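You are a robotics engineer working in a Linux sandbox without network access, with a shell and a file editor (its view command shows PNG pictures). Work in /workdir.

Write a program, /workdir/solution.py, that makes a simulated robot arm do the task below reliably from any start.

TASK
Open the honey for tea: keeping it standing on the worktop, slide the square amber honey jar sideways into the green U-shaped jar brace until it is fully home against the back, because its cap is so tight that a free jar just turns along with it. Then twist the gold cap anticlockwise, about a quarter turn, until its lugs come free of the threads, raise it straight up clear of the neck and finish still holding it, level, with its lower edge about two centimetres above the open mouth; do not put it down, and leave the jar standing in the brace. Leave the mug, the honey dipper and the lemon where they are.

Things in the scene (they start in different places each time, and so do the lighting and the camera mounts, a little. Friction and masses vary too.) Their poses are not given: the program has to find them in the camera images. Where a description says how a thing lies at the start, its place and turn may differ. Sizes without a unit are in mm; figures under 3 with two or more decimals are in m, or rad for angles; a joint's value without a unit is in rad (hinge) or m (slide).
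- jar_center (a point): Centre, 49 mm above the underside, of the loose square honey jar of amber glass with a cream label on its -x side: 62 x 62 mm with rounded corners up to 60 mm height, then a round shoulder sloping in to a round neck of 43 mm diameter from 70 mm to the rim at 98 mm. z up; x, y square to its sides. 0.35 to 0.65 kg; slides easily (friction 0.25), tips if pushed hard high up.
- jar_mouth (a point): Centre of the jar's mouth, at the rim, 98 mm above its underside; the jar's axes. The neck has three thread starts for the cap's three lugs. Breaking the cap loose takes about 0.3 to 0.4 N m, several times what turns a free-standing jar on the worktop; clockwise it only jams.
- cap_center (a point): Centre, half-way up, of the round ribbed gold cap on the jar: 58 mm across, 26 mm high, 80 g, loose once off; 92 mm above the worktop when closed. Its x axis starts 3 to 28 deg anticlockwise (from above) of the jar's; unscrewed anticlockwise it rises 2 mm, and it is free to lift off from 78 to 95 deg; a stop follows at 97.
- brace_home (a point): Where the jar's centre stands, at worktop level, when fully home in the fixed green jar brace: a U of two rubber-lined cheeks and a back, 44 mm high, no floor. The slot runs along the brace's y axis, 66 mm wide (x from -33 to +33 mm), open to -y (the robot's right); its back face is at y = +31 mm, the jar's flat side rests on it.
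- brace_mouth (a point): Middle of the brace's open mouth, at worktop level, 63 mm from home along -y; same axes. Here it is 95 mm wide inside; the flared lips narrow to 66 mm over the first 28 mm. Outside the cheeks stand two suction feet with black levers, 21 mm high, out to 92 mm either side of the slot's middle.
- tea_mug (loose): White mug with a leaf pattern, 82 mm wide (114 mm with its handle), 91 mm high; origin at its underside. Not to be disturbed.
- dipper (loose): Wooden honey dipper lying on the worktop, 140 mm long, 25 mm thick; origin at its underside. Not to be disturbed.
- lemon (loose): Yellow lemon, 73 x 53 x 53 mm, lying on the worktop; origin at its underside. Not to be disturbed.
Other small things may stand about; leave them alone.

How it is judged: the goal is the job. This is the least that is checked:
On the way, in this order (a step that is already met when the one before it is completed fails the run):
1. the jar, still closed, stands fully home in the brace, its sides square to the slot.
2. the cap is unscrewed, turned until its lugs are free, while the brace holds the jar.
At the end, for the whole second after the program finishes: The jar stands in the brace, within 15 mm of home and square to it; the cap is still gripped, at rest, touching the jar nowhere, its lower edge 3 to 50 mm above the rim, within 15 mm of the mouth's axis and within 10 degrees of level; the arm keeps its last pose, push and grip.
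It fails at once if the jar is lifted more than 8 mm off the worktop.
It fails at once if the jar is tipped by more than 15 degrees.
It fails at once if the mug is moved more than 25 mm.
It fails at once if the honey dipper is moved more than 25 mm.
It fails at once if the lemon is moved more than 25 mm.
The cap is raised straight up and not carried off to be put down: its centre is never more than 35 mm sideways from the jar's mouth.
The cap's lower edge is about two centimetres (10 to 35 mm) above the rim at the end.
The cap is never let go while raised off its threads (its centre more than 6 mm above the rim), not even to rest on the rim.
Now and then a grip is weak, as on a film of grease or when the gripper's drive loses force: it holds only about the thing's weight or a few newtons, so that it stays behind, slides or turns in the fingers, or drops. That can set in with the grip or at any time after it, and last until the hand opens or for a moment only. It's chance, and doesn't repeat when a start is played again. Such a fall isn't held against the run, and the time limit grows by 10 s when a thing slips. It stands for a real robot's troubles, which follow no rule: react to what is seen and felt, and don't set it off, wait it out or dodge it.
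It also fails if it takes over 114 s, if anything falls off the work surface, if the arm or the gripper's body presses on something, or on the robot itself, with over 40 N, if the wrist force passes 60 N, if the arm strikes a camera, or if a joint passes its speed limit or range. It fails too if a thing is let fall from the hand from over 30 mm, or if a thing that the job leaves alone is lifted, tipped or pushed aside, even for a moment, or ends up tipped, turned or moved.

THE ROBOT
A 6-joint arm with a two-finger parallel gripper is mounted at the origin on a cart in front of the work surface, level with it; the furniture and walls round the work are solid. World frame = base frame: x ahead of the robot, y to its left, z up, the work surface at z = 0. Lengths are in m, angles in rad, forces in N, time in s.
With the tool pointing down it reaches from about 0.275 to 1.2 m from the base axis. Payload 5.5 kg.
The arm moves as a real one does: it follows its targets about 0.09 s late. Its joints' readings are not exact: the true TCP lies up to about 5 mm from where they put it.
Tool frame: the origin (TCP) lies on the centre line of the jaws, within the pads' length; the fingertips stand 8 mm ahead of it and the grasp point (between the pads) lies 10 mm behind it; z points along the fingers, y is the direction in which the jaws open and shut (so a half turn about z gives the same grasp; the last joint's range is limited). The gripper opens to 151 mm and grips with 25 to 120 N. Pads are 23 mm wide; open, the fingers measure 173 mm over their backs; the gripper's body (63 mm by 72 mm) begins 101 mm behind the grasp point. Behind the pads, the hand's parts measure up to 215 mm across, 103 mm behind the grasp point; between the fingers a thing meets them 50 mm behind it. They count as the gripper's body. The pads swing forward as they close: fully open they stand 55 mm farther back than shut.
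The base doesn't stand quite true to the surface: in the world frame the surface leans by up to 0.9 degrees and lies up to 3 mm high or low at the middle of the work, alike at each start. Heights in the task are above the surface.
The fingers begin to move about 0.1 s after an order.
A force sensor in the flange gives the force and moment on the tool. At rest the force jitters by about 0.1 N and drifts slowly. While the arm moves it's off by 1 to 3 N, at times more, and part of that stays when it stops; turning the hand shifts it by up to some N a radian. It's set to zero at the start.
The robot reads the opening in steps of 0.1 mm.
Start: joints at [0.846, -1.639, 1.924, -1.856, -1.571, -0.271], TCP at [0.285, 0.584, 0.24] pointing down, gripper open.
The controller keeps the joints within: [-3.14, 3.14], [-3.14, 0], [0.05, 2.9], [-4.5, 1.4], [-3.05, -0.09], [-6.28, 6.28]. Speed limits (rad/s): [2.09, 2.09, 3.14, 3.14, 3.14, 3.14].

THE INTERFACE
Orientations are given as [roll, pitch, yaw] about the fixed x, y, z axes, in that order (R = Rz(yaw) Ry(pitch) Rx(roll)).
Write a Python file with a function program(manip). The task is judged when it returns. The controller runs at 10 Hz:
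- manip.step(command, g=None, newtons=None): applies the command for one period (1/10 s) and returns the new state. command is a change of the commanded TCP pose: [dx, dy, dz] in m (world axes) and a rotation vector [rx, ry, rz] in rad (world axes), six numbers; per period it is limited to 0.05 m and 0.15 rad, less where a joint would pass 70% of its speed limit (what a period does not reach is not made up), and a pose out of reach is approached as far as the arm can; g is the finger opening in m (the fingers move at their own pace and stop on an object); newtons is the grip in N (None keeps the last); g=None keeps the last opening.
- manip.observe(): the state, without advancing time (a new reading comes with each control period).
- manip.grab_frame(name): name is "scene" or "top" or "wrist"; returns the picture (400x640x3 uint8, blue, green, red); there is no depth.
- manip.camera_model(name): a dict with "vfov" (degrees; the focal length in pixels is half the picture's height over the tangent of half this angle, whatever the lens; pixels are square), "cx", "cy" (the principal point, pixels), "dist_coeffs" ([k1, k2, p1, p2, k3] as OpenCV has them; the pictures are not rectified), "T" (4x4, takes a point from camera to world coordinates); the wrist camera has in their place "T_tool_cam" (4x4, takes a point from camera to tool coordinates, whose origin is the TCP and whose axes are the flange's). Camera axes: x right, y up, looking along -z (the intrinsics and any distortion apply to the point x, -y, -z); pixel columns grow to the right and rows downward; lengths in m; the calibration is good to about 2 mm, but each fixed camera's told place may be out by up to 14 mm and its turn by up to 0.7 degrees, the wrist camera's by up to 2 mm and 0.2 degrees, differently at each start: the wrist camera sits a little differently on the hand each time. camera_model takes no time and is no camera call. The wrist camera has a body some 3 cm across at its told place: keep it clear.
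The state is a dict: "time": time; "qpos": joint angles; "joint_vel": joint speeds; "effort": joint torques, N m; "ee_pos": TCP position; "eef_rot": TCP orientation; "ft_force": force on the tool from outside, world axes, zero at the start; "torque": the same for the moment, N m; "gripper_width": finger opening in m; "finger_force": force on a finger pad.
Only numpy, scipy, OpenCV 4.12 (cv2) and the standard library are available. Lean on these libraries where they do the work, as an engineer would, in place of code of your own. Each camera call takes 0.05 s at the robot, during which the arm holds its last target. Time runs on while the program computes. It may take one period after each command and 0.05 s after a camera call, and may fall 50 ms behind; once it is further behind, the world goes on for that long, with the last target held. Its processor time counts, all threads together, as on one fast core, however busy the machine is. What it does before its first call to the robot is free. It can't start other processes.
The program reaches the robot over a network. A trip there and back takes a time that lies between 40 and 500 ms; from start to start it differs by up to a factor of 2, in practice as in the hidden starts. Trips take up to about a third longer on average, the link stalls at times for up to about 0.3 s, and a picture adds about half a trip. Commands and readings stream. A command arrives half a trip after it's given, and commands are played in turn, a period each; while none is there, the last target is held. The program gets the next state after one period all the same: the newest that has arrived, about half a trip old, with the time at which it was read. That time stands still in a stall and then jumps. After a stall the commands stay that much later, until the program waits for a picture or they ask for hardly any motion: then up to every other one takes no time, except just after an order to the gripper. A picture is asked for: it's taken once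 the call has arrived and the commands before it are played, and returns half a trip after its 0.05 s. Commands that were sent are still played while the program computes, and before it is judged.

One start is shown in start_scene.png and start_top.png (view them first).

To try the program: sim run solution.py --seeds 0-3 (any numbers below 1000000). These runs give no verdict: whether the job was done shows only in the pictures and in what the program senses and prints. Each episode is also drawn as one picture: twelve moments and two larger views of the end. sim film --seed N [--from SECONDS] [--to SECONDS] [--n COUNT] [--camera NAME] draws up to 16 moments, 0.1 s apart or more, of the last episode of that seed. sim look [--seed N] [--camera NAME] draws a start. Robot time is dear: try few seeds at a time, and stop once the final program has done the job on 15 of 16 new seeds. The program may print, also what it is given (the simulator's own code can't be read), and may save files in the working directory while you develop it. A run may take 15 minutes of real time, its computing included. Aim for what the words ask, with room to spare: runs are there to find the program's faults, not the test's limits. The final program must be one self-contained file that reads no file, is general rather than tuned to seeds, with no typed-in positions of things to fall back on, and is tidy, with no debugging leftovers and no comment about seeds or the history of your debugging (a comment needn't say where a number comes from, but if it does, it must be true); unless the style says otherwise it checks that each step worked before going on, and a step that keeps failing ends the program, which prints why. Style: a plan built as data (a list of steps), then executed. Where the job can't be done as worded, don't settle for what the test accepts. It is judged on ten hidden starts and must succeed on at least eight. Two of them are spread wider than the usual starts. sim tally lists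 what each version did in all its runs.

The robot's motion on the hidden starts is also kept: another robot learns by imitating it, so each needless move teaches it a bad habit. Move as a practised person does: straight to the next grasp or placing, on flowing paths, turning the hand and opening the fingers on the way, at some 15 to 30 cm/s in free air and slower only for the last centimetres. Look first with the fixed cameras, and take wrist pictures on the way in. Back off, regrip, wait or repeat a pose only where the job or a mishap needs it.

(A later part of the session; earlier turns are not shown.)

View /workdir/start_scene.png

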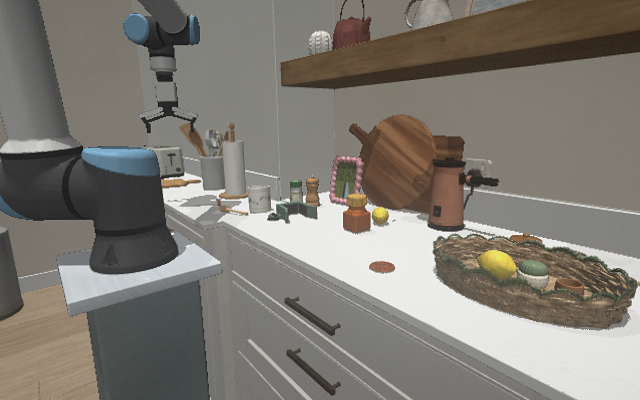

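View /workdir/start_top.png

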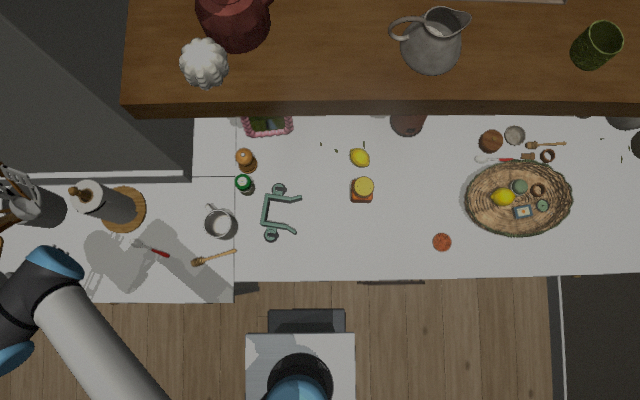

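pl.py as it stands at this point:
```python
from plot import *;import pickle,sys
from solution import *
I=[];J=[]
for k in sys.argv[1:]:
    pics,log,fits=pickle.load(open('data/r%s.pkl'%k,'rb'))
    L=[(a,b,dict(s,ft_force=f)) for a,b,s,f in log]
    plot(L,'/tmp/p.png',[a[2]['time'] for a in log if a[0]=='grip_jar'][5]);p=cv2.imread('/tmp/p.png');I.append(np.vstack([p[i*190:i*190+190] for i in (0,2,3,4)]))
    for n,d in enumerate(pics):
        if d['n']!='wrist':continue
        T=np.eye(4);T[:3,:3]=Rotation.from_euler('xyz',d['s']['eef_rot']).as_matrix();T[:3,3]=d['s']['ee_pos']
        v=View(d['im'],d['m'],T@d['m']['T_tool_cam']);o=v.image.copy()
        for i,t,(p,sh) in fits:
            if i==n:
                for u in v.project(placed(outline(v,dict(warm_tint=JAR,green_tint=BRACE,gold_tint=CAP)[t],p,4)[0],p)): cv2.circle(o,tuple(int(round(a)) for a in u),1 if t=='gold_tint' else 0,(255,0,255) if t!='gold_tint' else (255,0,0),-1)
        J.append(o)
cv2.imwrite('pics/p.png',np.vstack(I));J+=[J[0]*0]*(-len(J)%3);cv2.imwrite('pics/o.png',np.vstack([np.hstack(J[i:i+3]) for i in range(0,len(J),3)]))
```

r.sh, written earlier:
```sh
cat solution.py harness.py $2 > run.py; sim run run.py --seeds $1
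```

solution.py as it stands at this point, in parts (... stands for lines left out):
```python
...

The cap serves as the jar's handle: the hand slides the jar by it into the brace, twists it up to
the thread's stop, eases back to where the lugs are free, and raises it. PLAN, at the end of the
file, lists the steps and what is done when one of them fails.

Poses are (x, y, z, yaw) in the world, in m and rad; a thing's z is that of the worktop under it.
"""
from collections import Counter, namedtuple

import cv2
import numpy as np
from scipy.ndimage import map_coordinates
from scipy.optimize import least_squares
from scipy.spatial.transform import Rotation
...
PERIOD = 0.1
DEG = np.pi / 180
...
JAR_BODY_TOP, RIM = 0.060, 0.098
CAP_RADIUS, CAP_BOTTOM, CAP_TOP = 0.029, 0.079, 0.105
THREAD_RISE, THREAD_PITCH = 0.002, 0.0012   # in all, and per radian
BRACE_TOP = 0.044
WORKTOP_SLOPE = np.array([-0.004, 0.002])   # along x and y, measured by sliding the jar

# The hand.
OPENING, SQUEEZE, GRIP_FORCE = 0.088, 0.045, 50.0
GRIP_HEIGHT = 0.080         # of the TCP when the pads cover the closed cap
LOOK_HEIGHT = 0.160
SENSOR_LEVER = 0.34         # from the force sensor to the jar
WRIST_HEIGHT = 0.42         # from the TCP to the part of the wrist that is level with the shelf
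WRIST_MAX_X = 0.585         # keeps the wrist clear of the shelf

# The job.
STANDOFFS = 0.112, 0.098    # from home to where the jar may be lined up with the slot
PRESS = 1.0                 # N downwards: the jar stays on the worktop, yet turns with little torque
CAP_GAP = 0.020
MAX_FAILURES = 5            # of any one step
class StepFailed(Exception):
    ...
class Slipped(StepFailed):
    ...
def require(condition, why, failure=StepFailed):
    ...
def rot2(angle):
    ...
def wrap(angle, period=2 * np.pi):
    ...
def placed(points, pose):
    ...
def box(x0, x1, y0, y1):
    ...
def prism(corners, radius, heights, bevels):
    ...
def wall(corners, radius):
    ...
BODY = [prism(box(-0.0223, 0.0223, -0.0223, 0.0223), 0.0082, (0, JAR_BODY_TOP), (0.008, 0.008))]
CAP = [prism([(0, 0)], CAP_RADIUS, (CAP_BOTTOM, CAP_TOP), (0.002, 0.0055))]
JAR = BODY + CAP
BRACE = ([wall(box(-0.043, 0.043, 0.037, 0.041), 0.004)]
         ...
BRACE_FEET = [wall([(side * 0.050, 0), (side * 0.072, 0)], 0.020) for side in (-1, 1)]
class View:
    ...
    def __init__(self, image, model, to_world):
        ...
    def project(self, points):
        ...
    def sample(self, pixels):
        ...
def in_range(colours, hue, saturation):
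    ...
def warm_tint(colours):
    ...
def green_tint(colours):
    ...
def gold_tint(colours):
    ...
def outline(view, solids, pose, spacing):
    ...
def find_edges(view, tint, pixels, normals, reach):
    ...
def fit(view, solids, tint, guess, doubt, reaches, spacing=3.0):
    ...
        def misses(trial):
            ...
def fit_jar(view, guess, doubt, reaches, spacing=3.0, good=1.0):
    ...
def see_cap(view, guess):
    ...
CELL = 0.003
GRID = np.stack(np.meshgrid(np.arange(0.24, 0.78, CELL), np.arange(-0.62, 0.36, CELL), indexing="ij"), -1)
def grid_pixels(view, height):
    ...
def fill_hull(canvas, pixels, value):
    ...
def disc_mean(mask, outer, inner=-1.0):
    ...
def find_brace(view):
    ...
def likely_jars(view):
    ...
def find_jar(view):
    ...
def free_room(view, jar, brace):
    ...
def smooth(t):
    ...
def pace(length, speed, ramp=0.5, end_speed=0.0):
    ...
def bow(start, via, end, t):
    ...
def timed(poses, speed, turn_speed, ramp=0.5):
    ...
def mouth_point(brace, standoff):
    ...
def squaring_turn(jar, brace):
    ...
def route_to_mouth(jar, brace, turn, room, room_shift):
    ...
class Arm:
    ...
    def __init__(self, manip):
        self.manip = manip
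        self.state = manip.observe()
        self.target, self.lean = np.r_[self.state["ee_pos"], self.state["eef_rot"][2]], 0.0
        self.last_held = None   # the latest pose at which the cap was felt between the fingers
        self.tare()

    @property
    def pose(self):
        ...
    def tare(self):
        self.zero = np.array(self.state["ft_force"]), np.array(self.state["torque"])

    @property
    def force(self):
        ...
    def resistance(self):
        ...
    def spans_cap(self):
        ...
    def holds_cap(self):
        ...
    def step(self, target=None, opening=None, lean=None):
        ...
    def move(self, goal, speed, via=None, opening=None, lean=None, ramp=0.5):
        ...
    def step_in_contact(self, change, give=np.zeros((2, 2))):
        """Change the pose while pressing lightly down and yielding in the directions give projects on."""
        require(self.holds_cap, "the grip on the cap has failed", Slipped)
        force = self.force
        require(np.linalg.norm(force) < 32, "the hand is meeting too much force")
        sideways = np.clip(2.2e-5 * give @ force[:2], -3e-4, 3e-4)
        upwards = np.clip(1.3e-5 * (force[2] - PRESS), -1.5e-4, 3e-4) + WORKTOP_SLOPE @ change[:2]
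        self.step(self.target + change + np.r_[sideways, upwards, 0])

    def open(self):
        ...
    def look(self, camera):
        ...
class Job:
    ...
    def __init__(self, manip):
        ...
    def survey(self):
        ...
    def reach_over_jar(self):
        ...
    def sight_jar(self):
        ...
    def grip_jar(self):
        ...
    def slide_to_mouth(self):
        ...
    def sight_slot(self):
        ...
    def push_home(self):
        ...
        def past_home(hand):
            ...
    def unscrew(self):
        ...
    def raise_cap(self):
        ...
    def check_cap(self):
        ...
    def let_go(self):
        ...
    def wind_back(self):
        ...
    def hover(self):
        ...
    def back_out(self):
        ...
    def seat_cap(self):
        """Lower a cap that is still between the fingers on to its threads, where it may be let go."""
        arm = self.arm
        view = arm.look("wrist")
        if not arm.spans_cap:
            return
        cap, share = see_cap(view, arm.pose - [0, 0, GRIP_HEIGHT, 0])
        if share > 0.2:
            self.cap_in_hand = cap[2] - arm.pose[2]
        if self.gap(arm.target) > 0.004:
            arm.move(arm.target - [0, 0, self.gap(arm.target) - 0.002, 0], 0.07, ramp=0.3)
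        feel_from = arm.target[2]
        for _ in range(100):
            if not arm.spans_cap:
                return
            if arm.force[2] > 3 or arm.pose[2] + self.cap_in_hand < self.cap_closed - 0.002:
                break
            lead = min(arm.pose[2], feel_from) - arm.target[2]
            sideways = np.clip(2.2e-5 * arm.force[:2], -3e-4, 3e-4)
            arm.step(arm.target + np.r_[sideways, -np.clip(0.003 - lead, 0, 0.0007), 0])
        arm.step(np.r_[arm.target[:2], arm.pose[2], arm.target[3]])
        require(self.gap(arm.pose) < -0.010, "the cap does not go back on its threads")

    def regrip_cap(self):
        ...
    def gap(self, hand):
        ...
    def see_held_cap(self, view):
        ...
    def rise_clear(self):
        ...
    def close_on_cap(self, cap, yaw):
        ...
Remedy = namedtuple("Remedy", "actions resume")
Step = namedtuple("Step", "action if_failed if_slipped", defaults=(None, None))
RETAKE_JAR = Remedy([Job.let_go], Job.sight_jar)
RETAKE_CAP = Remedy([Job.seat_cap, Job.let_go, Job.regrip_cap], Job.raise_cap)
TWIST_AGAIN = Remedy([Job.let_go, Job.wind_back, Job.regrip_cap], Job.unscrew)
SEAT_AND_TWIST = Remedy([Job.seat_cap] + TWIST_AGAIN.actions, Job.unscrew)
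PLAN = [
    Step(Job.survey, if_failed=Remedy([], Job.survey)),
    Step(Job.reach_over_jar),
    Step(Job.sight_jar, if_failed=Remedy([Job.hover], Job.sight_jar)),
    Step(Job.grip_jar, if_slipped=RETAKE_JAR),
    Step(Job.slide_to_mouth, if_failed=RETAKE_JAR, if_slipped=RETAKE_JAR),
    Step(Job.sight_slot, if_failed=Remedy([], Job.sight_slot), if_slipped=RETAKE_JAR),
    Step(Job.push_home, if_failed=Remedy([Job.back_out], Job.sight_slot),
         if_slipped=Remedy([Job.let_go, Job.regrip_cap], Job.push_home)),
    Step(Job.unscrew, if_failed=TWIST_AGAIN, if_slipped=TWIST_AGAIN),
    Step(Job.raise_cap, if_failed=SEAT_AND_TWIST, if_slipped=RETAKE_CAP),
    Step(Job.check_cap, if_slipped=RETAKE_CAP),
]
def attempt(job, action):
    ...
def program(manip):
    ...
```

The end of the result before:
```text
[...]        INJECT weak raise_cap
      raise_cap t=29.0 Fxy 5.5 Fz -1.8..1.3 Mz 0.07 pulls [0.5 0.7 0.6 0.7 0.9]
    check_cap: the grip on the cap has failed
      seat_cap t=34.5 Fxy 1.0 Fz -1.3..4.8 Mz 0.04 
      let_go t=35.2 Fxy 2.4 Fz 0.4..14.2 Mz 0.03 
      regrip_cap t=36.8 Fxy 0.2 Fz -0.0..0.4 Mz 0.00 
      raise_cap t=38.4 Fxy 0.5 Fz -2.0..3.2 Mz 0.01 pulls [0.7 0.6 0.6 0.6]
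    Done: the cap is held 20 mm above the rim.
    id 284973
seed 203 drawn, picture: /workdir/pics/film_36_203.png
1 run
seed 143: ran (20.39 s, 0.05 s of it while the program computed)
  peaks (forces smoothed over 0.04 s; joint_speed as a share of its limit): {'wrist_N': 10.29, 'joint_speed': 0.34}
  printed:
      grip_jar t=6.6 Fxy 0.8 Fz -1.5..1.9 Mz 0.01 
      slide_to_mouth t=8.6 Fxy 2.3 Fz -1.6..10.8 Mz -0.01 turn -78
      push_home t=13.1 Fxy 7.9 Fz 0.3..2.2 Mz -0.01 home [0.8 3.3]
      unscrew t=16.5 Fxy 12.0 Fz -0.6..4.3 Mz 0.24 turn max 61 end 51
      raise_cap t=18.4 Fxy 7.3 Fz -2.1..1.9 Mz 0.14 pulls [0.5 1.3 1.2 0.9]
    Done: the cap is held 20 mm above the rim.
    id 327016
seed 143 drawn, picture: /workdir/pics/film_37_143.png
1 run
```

```bash
cd /workdir; python3 - <<'E'
s=open('solution.py').read()
def rep(a,b):
    global s
    assert s.count(a)==1,a
    s=s.replace(a,b)
rep("import Counter, namedtuple","import Counter, deque, namedtuple")
rep("SENSOR_LEVER = 0.34 ","STIFFNESS = 8000.0          # N/m of the held jar pressed on the worktop\nSENSOR_LEVER = 0.34 ")
rep("        self.tare()\n\n    @property\n    def pose","        self.unfelt = deque(maxlen=5)   # changes of height too recent to show in the readings\n        self.tare()\n\n    @property\n    def pose")
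rep("np.array(self.state[\"torque\"])\n","np.array(self.state[\"torque\"])\n        self.unfelt.clear()\n")
rep('''        upwards = np.clip(1.3e-5 * (force[2] - PRESS), -1.5e-4, 3e-4) + WORKTOP_SLOPE @ change[:2]
        self.step(self.target + change + np.r_[sideways, upwards, 0])''','''        upwards = np.clip(3e-5 * (force[2] - STIFFNESS * sum(self.unfelt) - PRESS), -1.5e-4, 5e-4)
        self.unfelt.append(upwards)
        self.step(self.target + change + np.r_[sideways, upwards + WORKTOP_SLOPE @ change[:2], 0])''')
rep("np.clip(0.003 - lead, 0, 0.0007)","np.clip(0.002 - lead, 0, 0.0006)")
rep("        for _ in range(100):\n            if not arm.spans_cap","        for _ in range(120):\n            if not arm.spans_cap")
rep("        arm.step(np.r_[arm.target[:2], arm.pose[2], arm.target[3]])","        arm.step(np.r_[arm.target[:2], arm.pose[2] + 0.0003, arm.target[3]])")
open('solution.py','w').write(s)
E
sh r.sh 300-303,204 | tee out.txt; python3 pl.py $(awk '$1=="id"{print $2}' out.txt | tail -3)
```

View /workdir/pics/p.png

```bash
cd /workdir; sed -n '/^# -* the arm/,$p' solution.py; sed -n 1,62p solution.py
```

```text
seed 300: ran (22.37 s, 0.09 s of it while the program computed)
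  peaks (forces smoothed over 0.04 s; joint_speed as a share of its limit): {'wrist_N': 11.87, 'joint_speed': 0.32}
  printed:
      grip_jar t=6.9 Fxy 0.5 Fz 0.0..2.0 Mz 0.02 
      slide_to_mouth t=8.8 Fxy 3.5 Fz -0.7..7.5 Mz 0.03 turn -24
      push_home t=13.9 Fxy 8.4 Fz -0.7..3.4 Mz 0.07 home [0.8 4.3]
      unscrew t=18.2 Fxy 11.8 Fz -1.9..6.6 Mz 0.44 turn max 68 end 58
      raise_cap t=20.1 Fxy 7.5 Fz -1.7..0.9 Mz 0.38 pulls [0.8 1.  0.9]
    Done: the cap is held 20 mm above the rim.
    id 283220
seed 301: ran (21.55 s, 0.08 s of it while the program computed)
  peaks (forces smoothed over 0.04 s; joint_speed as a share of its limit): {'wrist_N': 10.17, 'joint_speed': 0.34}
  printed:
      grip_jar t=6.8 Fxy 0.2 Fz -0.4..1.3 Mz 0.03 
      slide_to_mouth t=8.4 Fxy 2.6 Fz -1.8..7.5 Mz 0.02 turn -55
      push_home t=13.3 Fxy 9.2 Fz 0.2..2.4 Mz 0.03 home [0.7 3.3]
      unscrew t=17.6 Fxy 11.1 Fz -0.9..4.7 Mz 0.34 turn max 67 end 57
      raise_cap t=19.4 Fxy 7.5 Fz -1.3..2.2 Mz 0.12 pulls [0.7 1.2 1.2 0.8]
    Done: the cap is held 20 mm above the rim.
    id 292892
seed 302: ran (19.54 s, 0.09 s of it while the program computed)
  peaks (forces smoothed over 0.04 s; joint_speed as a share of its limit): {'wrist_N': 13.68, 'joint_speed': 0.38}
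  printed:
      grip_jar t=6.2 Fxy 3.1 Fz 0.0..3.3 Mz 0.02 
      slide_to_mouth t=8.1 Fxy 5.5 Fz -2.9..14.0 Mz 0.02 turn -20
      push_home t=12.6 Fxy 9.3 Fz -1.4..3.6 Mz 0.01 home [0.4 3.5]
      unscrew t=15.9 Fxy 13.5 Fz -2.2..7.6 Mz 0.39 turn max 61 end 51
      raise_cap t=17.5 Fxy 6.4 Fz -2.1..2.4 Mz 0.10 pulls [1.5 1.7 2.  1.6 1.7]
    Done: the cap is held 20 mm above the rim.
    id 308443
seed 303: ran (23.2 s, 0.05 s of it while the program computed)
  peaks (forces smoothed over 0.04 s; joint_speed as a share of its limit): {'wrist_N': 14.44, 'joint_speed': 0.41}
  printed:
      grip_jar t=6.9 Fxy 1.9 Fz 0.0..2.3 Mz 0.02 
      slide_to_mouth t=8.9 Fxy 2.3 Fz -1.0..5.0 Mz 0.00 turn -52
      push_home t=13.6 Fxy 10.8 Fz -0.7..4.2 Mz -0.08 home [0.3 2.8]
      unscrew t=19.4 Fxy 15.6 Fz -2.9..5.8 Mz 0.85 turn max 80 end 69
      raise_cap t=21.1 Fxy 3.8 Fz -1.9..1.2 Mz 0.02 pulls [1.1 1.2 1.1 1.4]
    Done: the cap is held 20 mm above the rim.
    id 308087
seed 204: ran (24.32 s, 0.06 s of it while the program computed)
  peaks (forces smoothed over 0.04 s; joint_speed as a share of its limit): {'wrist_N': 14.13, 'joint_speed': 0.34}
  printed:
      grip_jar t=7.0 Fxy 0.2 Fz -1.7..0.9 Mz 0.00 
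      slide_to_mouth t=8.7 Fxy 2.5 Fz -2.7..16.0 Mz -0.01 turn -7
      push_home t=13.6 Fxy 9.7 Fz -0.9..5.2 Mz -0.02 home [1.3 2.5]
      unscrew t=20.3 Fxy 14.5 Fz -4.4..8.7 Mz 0.62 turn max 84 end 74
      raise_cap t=22.1 Fxy 7.4 Fz -1.6..1.5 Mz 0.58 pulls [1.4 1.4 1.5 1. ]
    Done: the cap is held 20 mm above the rim.
    id 288717
seed 204 drawn, picture: /workdir/pics/film_42_204.png
seed 300 drawn, picture: /workdir/pics/film_42_300.png
seed 301 drawn, picture: /workdir/pics/film_42_301.png
seed 302 drawn, picture: /workdir/pics/film_42_302.png
seed 303 drawn, picture: /workdir/pics/film_42_303.png
5 run
```

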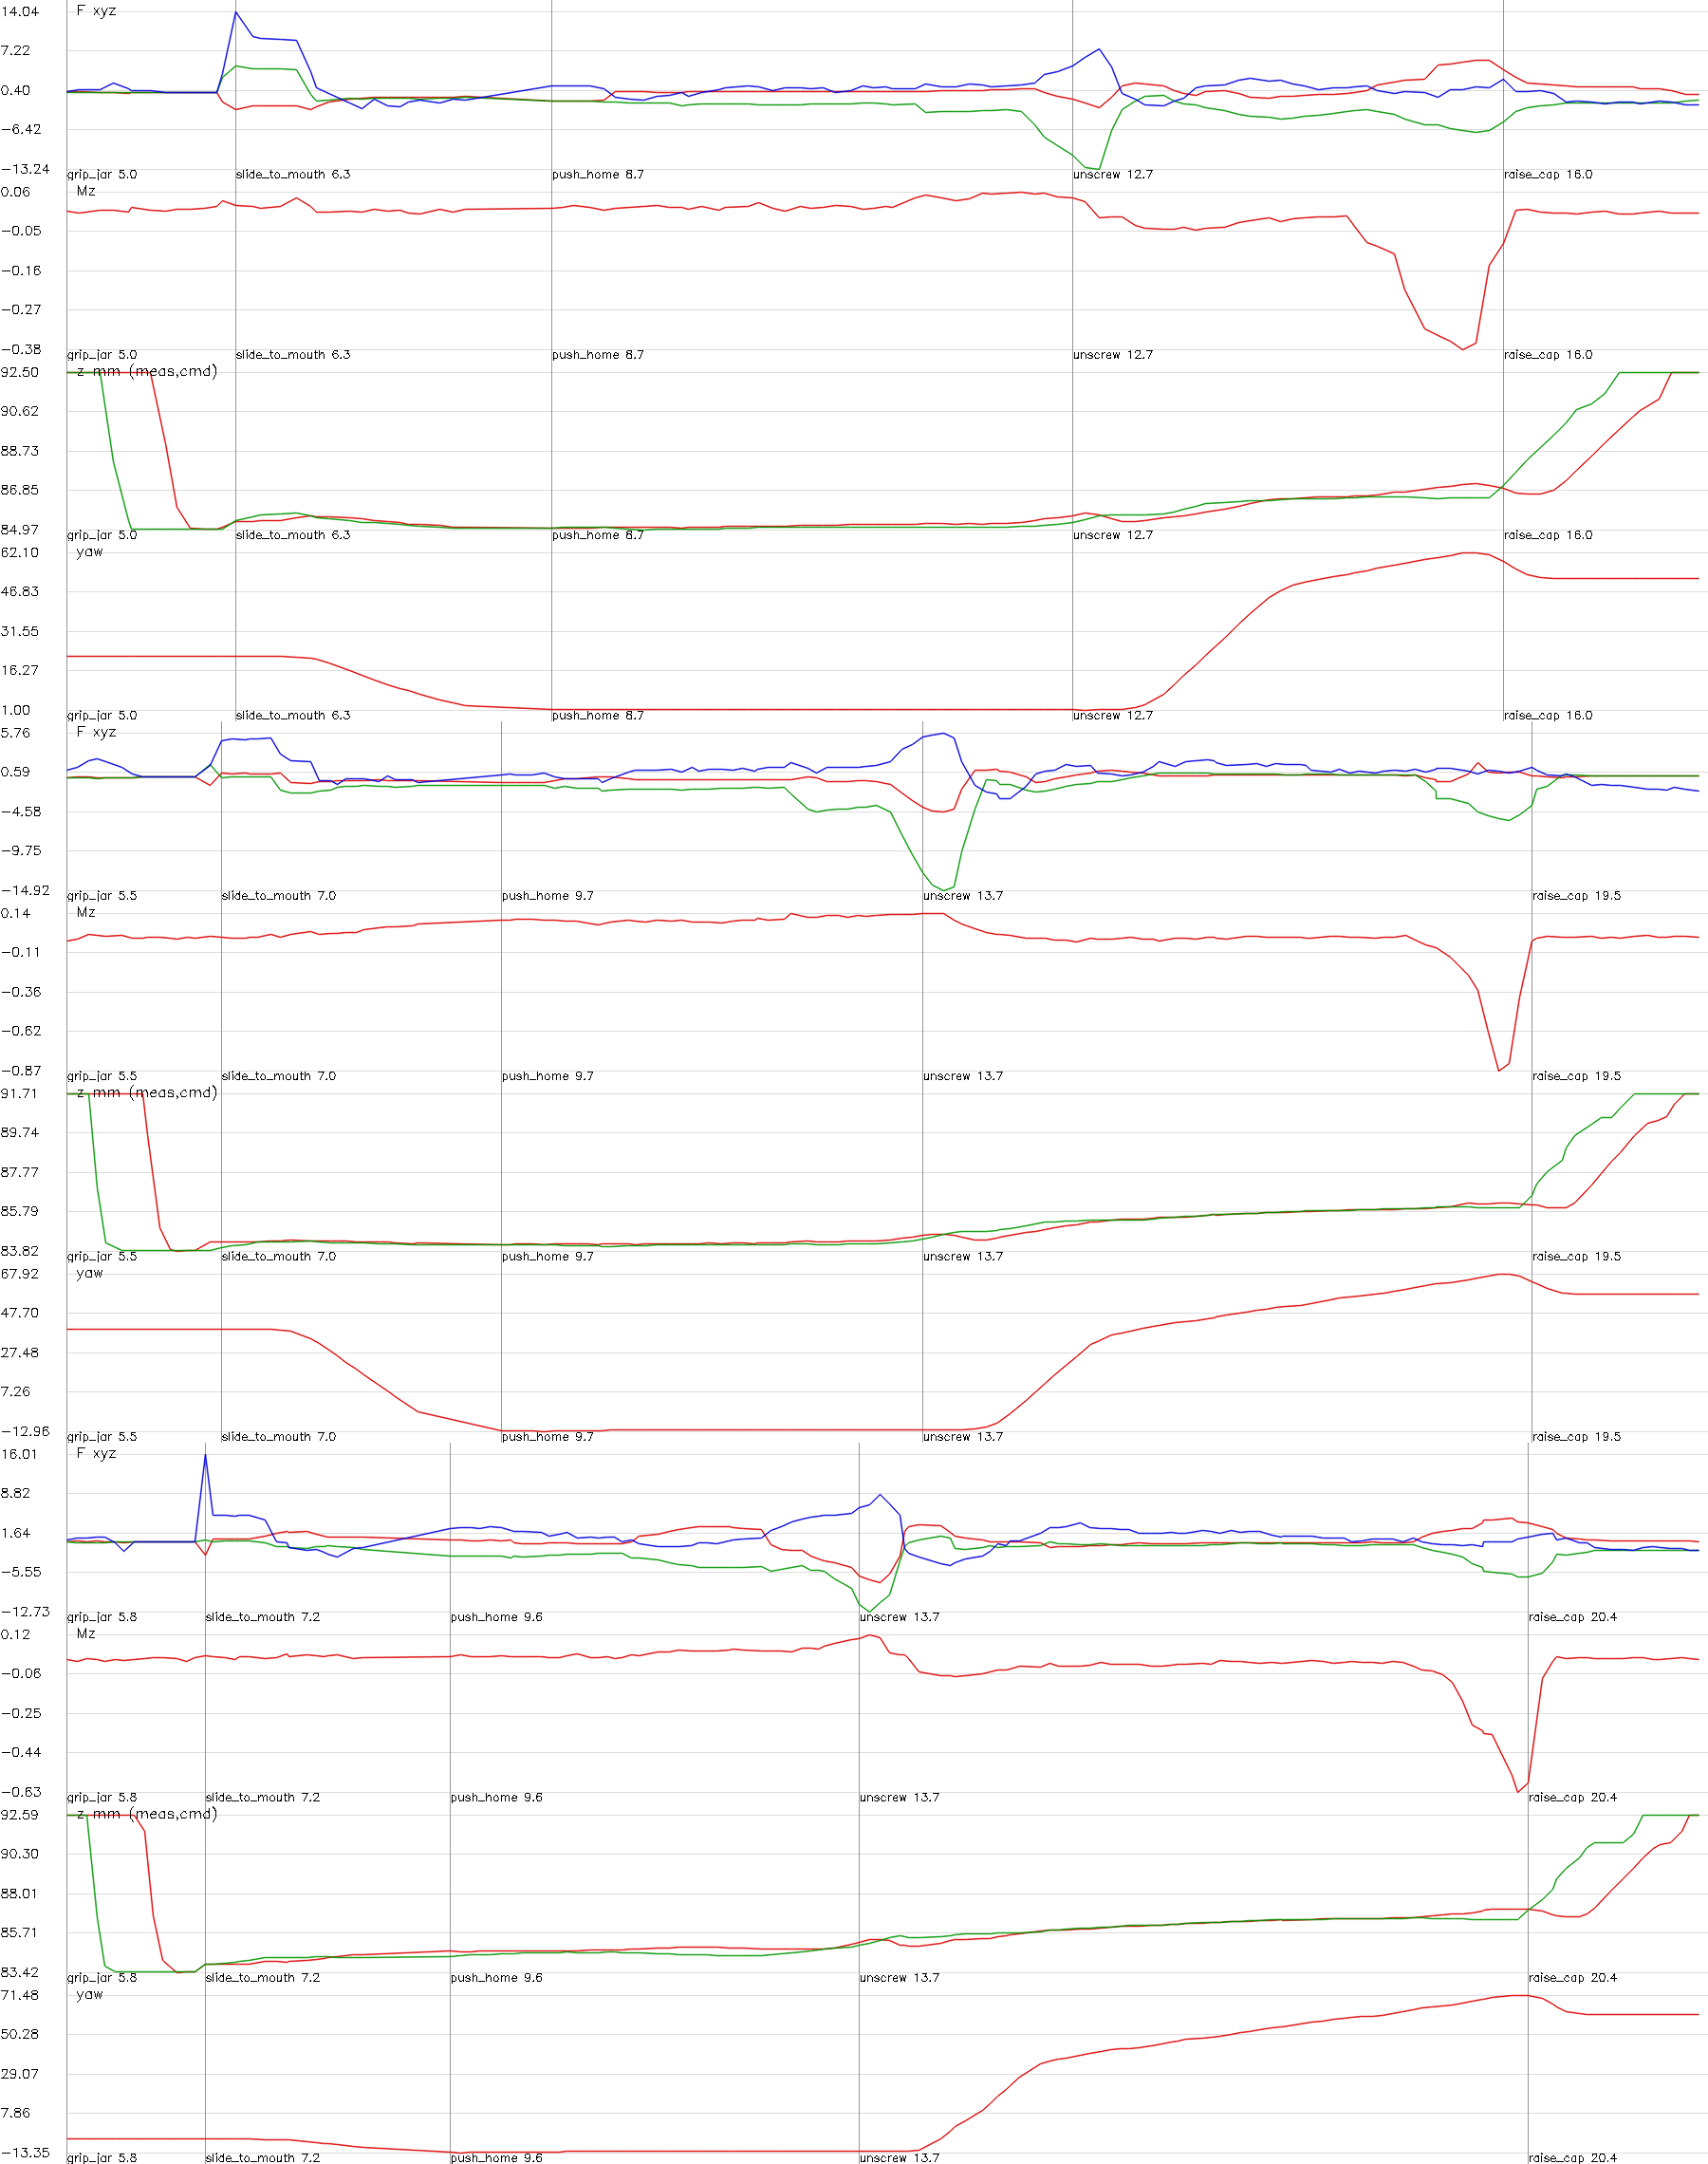

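```text
# ------------------------------------------------------------------ the arm

class Arm:
    """The hand, pointing down but for a small lean about its jaw axis, and what it feels."""

    def __init__(self, manip):
        self.manip = manip
        self.state = manip.observe()
        self.target, self.lean = np.r_[self.state["ee_pos"], self.state["eef_rot"][2]], 0.0
        self.last_held = None   # the latest pose at which the cap was felt between the fingers
        self.unfelt = deque(maxlen=5)   # changes of height too recent to show in the readings
        self.tare()

    @property
    def pose(self):
        """Where the latest reading puts the hand."""
        return np.r_[self.state["ee_pos"], self.target[3] + wrap(self.state["eef_rot"][2] - self.target[3])]

    def tare(self):
        self.zero = np.array(self.state["ft_force"]), np.array(self.state["torque"])
        self.unfelt.clear()

    @property
    def force(self):
        """The force on the hand; its level part comes from the moment, which drifts far less."""
        moment = self.state["torque"] - self.zero[1]
        return np.r_[-moment[1] / SENSOR_LEVER, moment[0] / SENSOR_LEVER,
                     self.state["ft_force"][2] - self.zero[0][2]]

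    @property
    def resistance(self):
        """The torque about the hand's axis, against turning anticlockwise."""
        down = Rotation.from_euler("xyz", self.state["eef_rot"]).apply([0, 0, 1])
        return (self.state["torque"] - self.zero[1]) @ down

    @property
    def spans_cap(self):
        return abs(self.state["gripper_width"] - 2 * CAP_RADIUS) < 0.004

    @property
    def holds_cap(self):
        return self.spans_cap and self.state["finger_force"] > 0.4 * GRIP_FORCE

    def step(self, target=None, opening=None, lean=None):
        """Command a pose for one period."""
        target = self.target if target is None else np.array(target, float)
        lean = self.lean if lean is None else lean
        turn = (Rotation.from_euler("yz", [lean, target[3]])
                * Rotation.from_euler("yz", [self.lean, self.target[3]]).inv())
        command = np.r_[target[:3] - self.target[:3], turn.as_rotvec()]
        self.state = self.manip.step(command, opening, None if opening is None else GRIP_FORCE)
        self.target, self.lean = target, lean
        if self.spans_cap and self.state["finger_force"] > 0.1:
            self.last_held = self.pose

    def move(self, goal, speed, via=None, opening=None, lean=None, ramp=0.5):
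        """Move through free air, bowing towards via if there is one."""
        via = (self.target + goal) / 2 if via is None else via
        poses = timed(bow(self.target, via, goal, np.linspace(0, 1, 30)), speed, 1.0, ramp)
        leans = np.linspace(self.lean, self.lean if lean is None else lean, len(poses) + 1)[1:]
        for i, (pose, tilt) in enumerate(zip(poses, leans)):
            self.step(pose, opening if i == 0 else None, tilt)

    def step_in_contact(self, change, give=np.zeros((2, 2))):
        """Change the pose while pressing lightly down and yielding in the directions give projects on."""
        require(self.holds_cap, "the grip on the cap has failed", Slipped)
        force = self.force
        require(np.linalg.norm(force) < 32, "the hand is meeting too much force")
        sideways = np.clip(2.2e-5 * give @ force[:2], -3e-4, 3e-4)
        upwards = np.clip(3e-5 * (force[2] - STIFFNESS * sum(self.unfelt) - PRESS), -1.5e-4, 5e-4)
        self.unfelt.append(upwards)
        self.step(self.target + change + np.r_[sideways, upwards + WORKTOP_SLOPE @ change[:2], 0])

    def open(self):
        self.step(opening=OPENING)
        for _ in range(25):
            if self.state["gripper_width"] > OPENING - 0.012:
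                return
            self.step()
        raise StepFailed("the fingers do not open")

    def look(self, camera):
        image, model = self.manip.grab_frame(camera), self.manip.camera_model(camera)
        self.state = self.manip.observe()
        if "T" in model:
            return View(image, model, np.array(model["T"]))
        tool = np.eye(4)
        tool[:3, :3] = Rotation.from_euler("xyz", self.state["eef_rot"]).as_matrix()
        tool[:3, 3] = self.state["ee_pos"]
        return View(image, model, tool @ model["T_tool_cam"])


# ------------------------------------------------------------------ the steps

class Job:
    """What is known so far, the steps of the job, and the remedies for their failures."""

    def __init__(self, manip):
        self.arm = Arm(manip)
        self.jar = self.brace = self.room = None
        self.room_shift = None      # from where the top camera puts a thing to where the hand finds it
        self.slot_seen = False      # by the wrist camera
        self.turn = None            # that squares the jar to the slot
        self.jar_in_hand = None     # the jar's pose less the hand's
        self.cap_in_hand = None     # the cap's z less the hand's
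        self.cap_closed = None      # the cap's z on the closed jar at home
        self.brisk_turn = 50 * DEG  # how much farther the cap can be turned without fear of the stop
        self.tight_turn = 30 * DEG  # how much farther the torque of breaking it loose may last

    # The steps.

    def survey(self):
        view = self.arm.look("top")
        self.brace, self.jar = find_brace(view), find_jar(view)
        self.room = free_room(view, self.jar, self.brace)
        self.turn = squaring_turn(self.jar, self.brace)

    def reach_over_jar(self):
        """Arrive turned so that the jaws lie along the slot once the jar is square to it."""
        arm, yaw = self.arm, self.brace[3] - self.turn
        overhang = max(0.0, self.jar[0] + 0.01 - WRIST_MAX_X)
        if overhang and yaw > 55 * DEG:     # with the jaws along x, leaning would not move the wrist back
            yaw = max(yaw, 125 * DEG)
        goal = np.r_[self.jar[:2], LOOK_HEIGHT, yaw]
        via = np.r_[0.3 * arm.target[:2] + 0.7 * goal[:2], LOOK_HEIGHT + 0.03, yaw]
        arm.move(goal, 0.30, via, OPENING, lean=-overhang / (WRIST_HEIGHT * np.cos(yaw)), ramp=0.7)

    def sight_jar(self):
        view, doubt = self.arm.look("wrist"), [0.03, 0.03, 0.005, 0.3]
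        jar, share = fit_jar(view, self.jar, doubt, (40, 20, 8, 3, 2), good=0.7)
        if share < 0.7:
            others = [fit_jar(view, np.r_[guess[:2], self.jar[2:]], doubt, (16, 8, 3, 2), good=0.7)
                      for guess, _ in likely_jars(view)]
            jar, share = max([(jar, share)] + others, key=lambda found: found[1])
        require(share > 0.45 and abs(jar[2]) < 0.015, "the wrist camera does not find the jar")
        if self.room_shift is None:
            self.room_shift = jar[:2] - self.jar[:2]
            self.brace = self.brace + np.r_[self.room_shift, jar[2], 0]
            self.turn += wrap(self.brace[3] - jar[3] - self.turn, np.pi / 2)
        else:
            self.turn = squaring_turn(jar, self.brace)
        self.jar = jar

    def grip_jar(self):
        yaw = self.arm.target[3]
        if yaw + self.turn < self.brace[3] - 25 * DEG and not self.arm.lean:   # the slot would be out of sight
            yaw = self.brace[3] - self.turn
        self.jar_in_hand = np.r_[0, 0, -GRIP_HEIGHT, self.jar[3] - yaw]
        self.close_on_cap(self.jar, yaw)

    def slide_to_mouth(self):
        route = route_to_mouth(self.jar, self.brace, self.turn, self.room, self.room_shift)
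        for change in np.diff(np.vstack([route[0], timed(route, 0.16, 1.0, 0.6)]), axis=0):
            self.arm.step_in_contact(change)

    def sight_slot(self):
        """See the jar and the brace in one picture, so that the camera's errors cancel."""
        arm = self.arm
        view = arm.look("wrist")
        require(arm.holds_cap, "the grip on the cap has failed", Slipped)
        expected = arm.pose + self.jar_in_hand
        guess = np.r_[self.brace[:2], expected[2], self.brace[3]]
        brace, share = fit(view, BRACE, green_tint, guess, [0.02, 0.02, 0.001, 0.05], (20, 10, 4, 2))
        if share > 0.25:
            self.brace, self.slot_seen = brace, True
        require(self.slot_seen, "the wrist camera does not find the brace")
        jar, share = fit_jar(view, expected, [0.003, 0.003, 0.0003, 0.1], (6, 3, 2), good=0.5)
        require(share > 0.35 and np.linalg.norm(jar[:2] - expected[:2]) < 0.004,
                "the jar has slid in the fingers", Slipped)
        turned = wrap(jar[3] - expected[3], np.pi / 2)
        require(abs(turned) < 9 * DEG, "the jar has not turned with the hand", Slipped)
        # The picture from above gave the jar's turn more exactly, so a slight difference is ignored.
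        self.jar_in_hand += np.r_[jar[:2] - expected[:2], 0, turned if abs(turned) > 2.5 * DEG else 0]
        self.cap_in_hand = self.see_held_cap(view)[2] - arm.pose[2]

    def push_home(self):
        """Line up on the way in, then creep the last millimetres until the back is felt."""
        arm, creep = self.arm, 0.0045
        across, along = rot2(self.brace[3]).T
        give = np.outer(across, across)

        def past_home(hand):
            return ((hand + self.jar_in_hand)[:2] - self.brace[:2]) @ along

        jar = arm.target + self.jar_in_hand
        side, turn = (self.brace[:2] - jar[:2]) @ across, wrap(self.brace[3] - jar[3], np.pi / 2)
        length = max(-past_home(arm.target) - 0.0005, 0.0005)
        travel = np.r_[0, pace(length, 0.07, 0.7, creep)] * length
        lined_up = smooth(travel / 0.025)
        poses = np.c_[np.outer(travel, along) + np.outer(lined_up * side, across), 0 * travel, lined_up * turn]
        changes, creep_from = list(np.diff(poses, axis=0)), past_home(arm.target) + length
        drags = [2.5]
        for _ in range(len(changes) + 60):
            # Readings come late: the creep keeps only a little ahead of the latest.
            lead = past_home(arm.target) - max(past_home(arm.pose), creep_from)
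            advance = np.r_[along * np.clip(0.0026 - lead, 0, creep * PERIOD), 0, 0]
            arm.step_in_contact(changes.pop(0) if changes else advance, give)
            push = -arm.force[:2] @ along
            require(past_home(arm.pose) < 0.008, "the hand has gone on past home without the jar", Slipped)
            if past_home(arm.pose) < -0.004:
                require(push < 14, "the jar has jammed short of home")
                drags.append(push)
            elif push > max(np.median(drags[-5:]) + 3, 6):
                break
        else:
            raise StepFailed("the back of the brace was not felt")
        excess = past_home(arm.target) - past_home(arm.pose) + 0.0002
        for _ in range(2):
            arm.step_in_contact(np.r_[-along * excess / 2, 0, 0], give)
        self.cap_closed = arm.target[2] + self.cap_in_hand

    def unscrew(self):
        """Twist briskly while the stop cannot be near, then gently until it is felt, and ease back."""
        arm, gentle = self.arm, 10 * DEG
        start, brisk, tight = arm.target[3], self.brisk_turn, self.tight_turn
        turns = list(np.diff(np.r_[0, pace(brisk, 55 * DEG, 0.5, gentle)]) * brisk) if brisk > 0 else []
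        running = [0.1]
        for _ in range(150):
            lead = arm.target[3] - max(arm.pose[3], start + brisk)
            turn = turns.pop(0) if turns else np.clip(5.5 * DEG - lead, 0, gentle * PERIOD)
            rising = arm.target[2] + self.cap_in_hand < self.cap_closed + THREAD_RISE
            arm.step_in_contact([0, 0, rising * turn * THREAD_PITCH, turn], np.eye(2))
            self.brisk_turn, self.tight_turn = np.maximum(np.r_[brisk, tight] - (arm.target[3] - start), 0)
            turned = arm.pose[3] - start
            require(turned < 110 * DEG, "there is no stop to be felt: the fingers slip round the cap", Slipped)
            if arm.resistance > (0.55 if tight > max(turned, 0) else min(np.median(running[-12:]) + 0.1, 0.3)):
                break
            running.append(arm.resistance)
        else:
            raise StepFailed("the hand does not turn")
        back = min(arm.target[3] - arm.pose[3] + 6 * DEG, 15 * DEG)
        for share in np.diff(np.r_[0, pace(back, 40 * DEG, 0.3)]):
            arm.step_in_contact([0, 0, 0, -share * back], np.eye(2))

    def raise_cap(self):
        """Start slowly, and go on only once the hand is felt not to be lifting the jar as well."""
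        arm, pulls = self.arm, []
        start = arm.target.copy()
        for count in range(1, 25):
            require(arm.holds_cap, "the grip on the cap has failed", Slipped)
            arm.step(start + [0, 0, min(0.0006 * count, 0.0045), 0])
            if arm.pose[2] > start[2] + 0.0012:
                pulls.append(-arm.force[2])
            if len(pulls) >= 2 and max(pulls[-2:]) < 3.0:
                break
        else:
            self.tight_turn = max(self.tight_turn, 12 * DEG)
            raise StepFailed("the lugs are still under the threads")
        arm.move(arm.target + [0, 0, CAP_GAP - self.gap(arm.target), 0], 0.07, ramp=0.3)

    def check_cap(self):
        arm = self.arm
        view = arm.look("wrist")
        require(arm.holds_cap, "the grip on the cap has failed", Slipped)
        cap = self.see_held_cap(view)
        slid = cap[2] - arm.pose[2] - self.cap_in_hand
        require(-0.003 < slid < 0.006 and np.linalg.norm(cap[:2] - arm.pose[:2]) < 0.005,
                "the cap has slid in the fingers", Slipped)
        print(f"Done: the cap is held {1000 * (self.gap(arm.pose) + slid):.0f} mm above the rim.")

    # The remedies.

    def let_go(self):
        arm = self.arm
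        arm.open()
        if arm.last_held is not None:
            self.jar, arm.last_held = arm.last_held + self.jar_in_hand, None

    def wind_back(self):
        """Leave the open hand room for a whole twist."""
        if self.arm.target[3] > 140 * DEG:
            self.arm.move(self.arm.target - [0, 0, 0, np.pi / 2], 0.2)

    def hover(self):
        """Go up for a clear view of the place where the jar should be."""
        self.rise_clear()
        self.arm.move(np.r_[self.jar[:2], self.arm.target[2] + 0.015, self.arm.target[3]], 0.2)

    def back_out(self):
        arm = self.arm
        end = np.r_[mouth_point(self.brace, STANDOFFS[0]) - self.jar_in_hand[:2], arm.target[2:]]
        for pose in timed(np.array([arm.target, end]), 0.07, 1.0):
            arm.step(pose)

    def seat_cap(self):
        """Lower a cap that is still between the fingers on to its threads, where it may be let go."""
        arm = self.arm
        view = arm.look("wrist")
        if not arm.spans_cap:
            return
        cap, share = see_cap(view, arm.pose - [0, 0, GRIP_HEIGHT, 0])
        if share > 0.2:
            self.cap_in_hand = cap[2] - arm.pose[2]
        if self.gap(arm.target) > 0.004:
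            arm.move(arm.target - [0, 0, self.gap(arm.target) - 0.002, 0], 0.07, ramp=0.3)
        feel_from = arm.target[2]
        for _ in range(120):
            if not arm.spans_cap:
                return
            if arm.force[2] > 3 or arm.pose[2] + self.cap_in_hand < self.cap_closed - 0.002:
                break
            lead = min(arm.pose[2], feel_from) - arm.target[2]
            sideways = np.clip(2.2e-5 * arm.force[:2], -3e-4, 3e-4)
            arm.step(arm.target + np.r_[sideways, -np.clip(0.002 - lead, 0, 0.0006), 0])
        arm.step(np.r_[arm.target[:2], arm.pose[2] + 0.0003, arm.target[3]])
        require(self.gap(arm.pose) < -0.010, "the cap does not go back on its threads")

    def regrip_cap(self):
        """See where the cap is and grip it afresh; the jar is in the brace or its mouth."""
        arm = self.arm
        standing = np.r_[self.jar[:2], self.brace[2], 0]
        cap, share = see_cap(arm.look("wrist"), standing)
        if share < 0.45:
            self.hover()
            cap, share = see_cap(arm.look("wrist"), standing)
        require(share > 0.35, "the wrist camera does not find the cap")
        self.jar_in_hand[:2], self.cap_in_hand = 0, -GRIP_HEIGHT
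        self.close_on_cap(cap, arm.target[3])

    # What the steps and remedies share.

    def gap(self, hand):
        """The height of the held cap's lower edge above the rim."""
        return hand[2] + self.cap_in_hand - self.cap_closed + CAP_BOTTOM - RIM

    def see_held_cap(self, view):
        cap, share = see_cap(view, self.arm.pose - [0, 0, GRIP_HEIGHT, 0])
        require(share > 0.3, "the cap is not seen level between the fingers", Slipped)
        return cap

    def rise_clear(self):
        target = self.arm.target
        if target[2] < LOOK_HEIGHT - 0.02:
            self.arm.move(np.r_[target[:2], LOOK_HEIGHT - 0.015, target[3]], 0.2)

    def close_on_cap(self, cap, yaw):
        """Come down round the cap, lined up before the fingers pass it, and grip it."""
        arm = self.arm
        goal = np.r_[cap[:2], cap[2] + GRIP_HEIGHT, yaw]
        if np.linalg.norm(goal[:2] - arm.target[:2]) > 0.012:
            self.rise_clear()
        if np.linalg.norm(goal[:2] - arm.target[:2]) > 0.04:
            arm.move(np.r_[goal[:2], arm.target[2:]], 0.2)
        arm.move(goal, 0.15, via=np.r_[goal[:2], 0.8 * arm.target[2] + 0.2 * goal[2], goal[3]])
        arm.step(opening=SQUEEZE)
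        for _ in range(16):
            if arm.state["gripper_width"] > 2 * CAP_RADIUS + 0.005:
                arm.tare()
            elif arm.holds_cap:
                return
            arm.step()
        raise Slipped("the fingers did not close firmly on the cap")


# ------------------------------------------------------------------ the plan

# A remedy is a list of actions, and the step from which the plan then goes on.
Remedy = namedtuple("Remedy", "actions resume")
Step = namedtuple("Step", "action if_failed if_slipped", defaults=(None, None))

RETAKE_JAR = Remedy([Job.let_go], Job.sight_jar)
RETAKE_CAP = Remedy([Job.seat_cap, Job.let_go, Job.regrip_cap], Job.raise_cap)
TWIST_AGAIN = Remedy([Job.let_go, Job.wind_back, Job.regrip_cap], Job.unscrew)
SEAT_AND_TWIST = Remedy([Job.seat_cap] + TWIST_AGAIN.actions, Job.unscrew)

PLAN = [
    Step(Job.survey, if_failed=Remedy([], Job.survey)),
    Step(Job.reach_over_jar),
    Step(Job.sight_jar, if_failed=Remedy([Job.hover], Job.sight_jar)),
    Step(Job.grip_jar, if_slipped=RETAKE_JAR),
    Step(Job.slide_to_mouth, if_failed=RETAKE_JAR, if_slipped=RETAKE_JAR),
    Step(Job.sight_slot, if_failed=Remedy([], Job.sight_slot), if_slipped=RETAKE_JAR),
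    Step(Job.push_home, if_failed=Remedy([Job.back_out], Job.sight_slot),
         if_slipped=Remedy([Job.let_go, Job.regrip_cap], Job.push_home)),
    Step(Job.unscrew, if_failed=TWIST_AGAIN, if_slipped=TWIST_AGAIN),
    Step(Job.raise_cap, if_failed=SEAT_AND_TWIST, if_slipped=RETAKE_CAP),
    Step(Job.check_cap, if_slipped=RETAKE_CAP),
]


def attempt(job, action):
    """Do one action; returns its failure, if any."""
    try:
        action(job)
    except StepFailed as failure:
        print(f"{action.__name__}: {failure}")
        return failure
    return None


def program(manip):
    job, failures, index = Job(manip), Counter(), 0
    while index < len(PLAN):
        step = PLAN[index]
        failure = attempt(job, step.action)
        if failure is None:
            index += 1
            continue
        failures[index] += 1
        remedy = step.if_slipped if isinstance(failure, Slipped) else step.if_failed
        if remedy is None or failures[index] >= MAX_FAILURES:
            print(f"Giving up at {step.action.__name__}: {failure}.")
            return
        for action in remedy.actions:
            if attempt(job, action) is not None:
                break
        index = [entry.action for entry in PLAN].index(remedy.resume)
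"""Open the honey jar with one grip on its cap.

The cap serves as the jar's handle: the hand slides the jar by it into the brace, twists it up to
the thread's stop, eases back to where the lugs are free, and raises it. PLAN, at the end of the
file, lists the steps and what is done when one of them fails.

Poses are (x, y, z, yaw) in the world, in m and rad; a thing's z is that of the worktop under it.
"""
from collections import Counter, deque, namedtuple

import cv2
import numpy as np
from scipy.ndimage import map_coordinates
from scipy.optimize import least_squares
from scipy.spatial.transform import Rotation

cv2.setNumThreads(1)

PERIOD = 0.1
DEG = np.pi / 180

# The things, heights above the worktop.
JAR_BODY_TOP, RIM = 0.060, 0.098
CAP_RADIUS, CAP_BOTTOM, CAP_TOP = 0.029, 0.079, 0.105
THREAD_RISE, THREAD_PITCH = 0.002, 0.0012   # in all, and per radian
BRACE_TOP = 0.044
WORKTOP_SLOPE = np.array([-0.004, 0.002])   # along x and y, measured by sliding the jar

# The hand.
OPENING, SQUEEZE, GRIP_FORCE = 0.088, 0.045, 50.0
GRIP_HEIGHT = 0.080         # of the TCP when the pads cover the closed cap
LOOK_HEIGHT = 0.160
STIFFNESS = 8000.0          # N/m of the held jar pressed on the worktop
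SENSOR_LEVER = 0.34         # from the force sensor to the jar
WRIST_HEIGHT = 0.42         # from the TCP to the part of the wrist that is level with the shelf
WRIST_MAX_X = 0.585         # keeps the wrist clear of the shelf

# The job.
STANDOFFS = 0.112, 0.098    # from home to where the jar may be lined up with the slot
PRESS = 1.0                 # N downwards: the jar stays on the worktop, yet turns with little torque
CAP_GAP = 0.020
MAX_FAILURES = 5            # of any one step


class StepFailed(Exception):
    """A step's check did not hold; the message says why."""


class Slipped(StepFailed):
    """The cap is no longer held firmly where it was gripped."""


def require(condition, why, failure=StepFailed):
    if not condition:
        raise failure(why)


# ------------------------------------------------------------------ shapes

def rot2(angle):
    c, s = np.cos(angle), np.sin(angle)
    return np.array([[c, -s], [s, c]])
```

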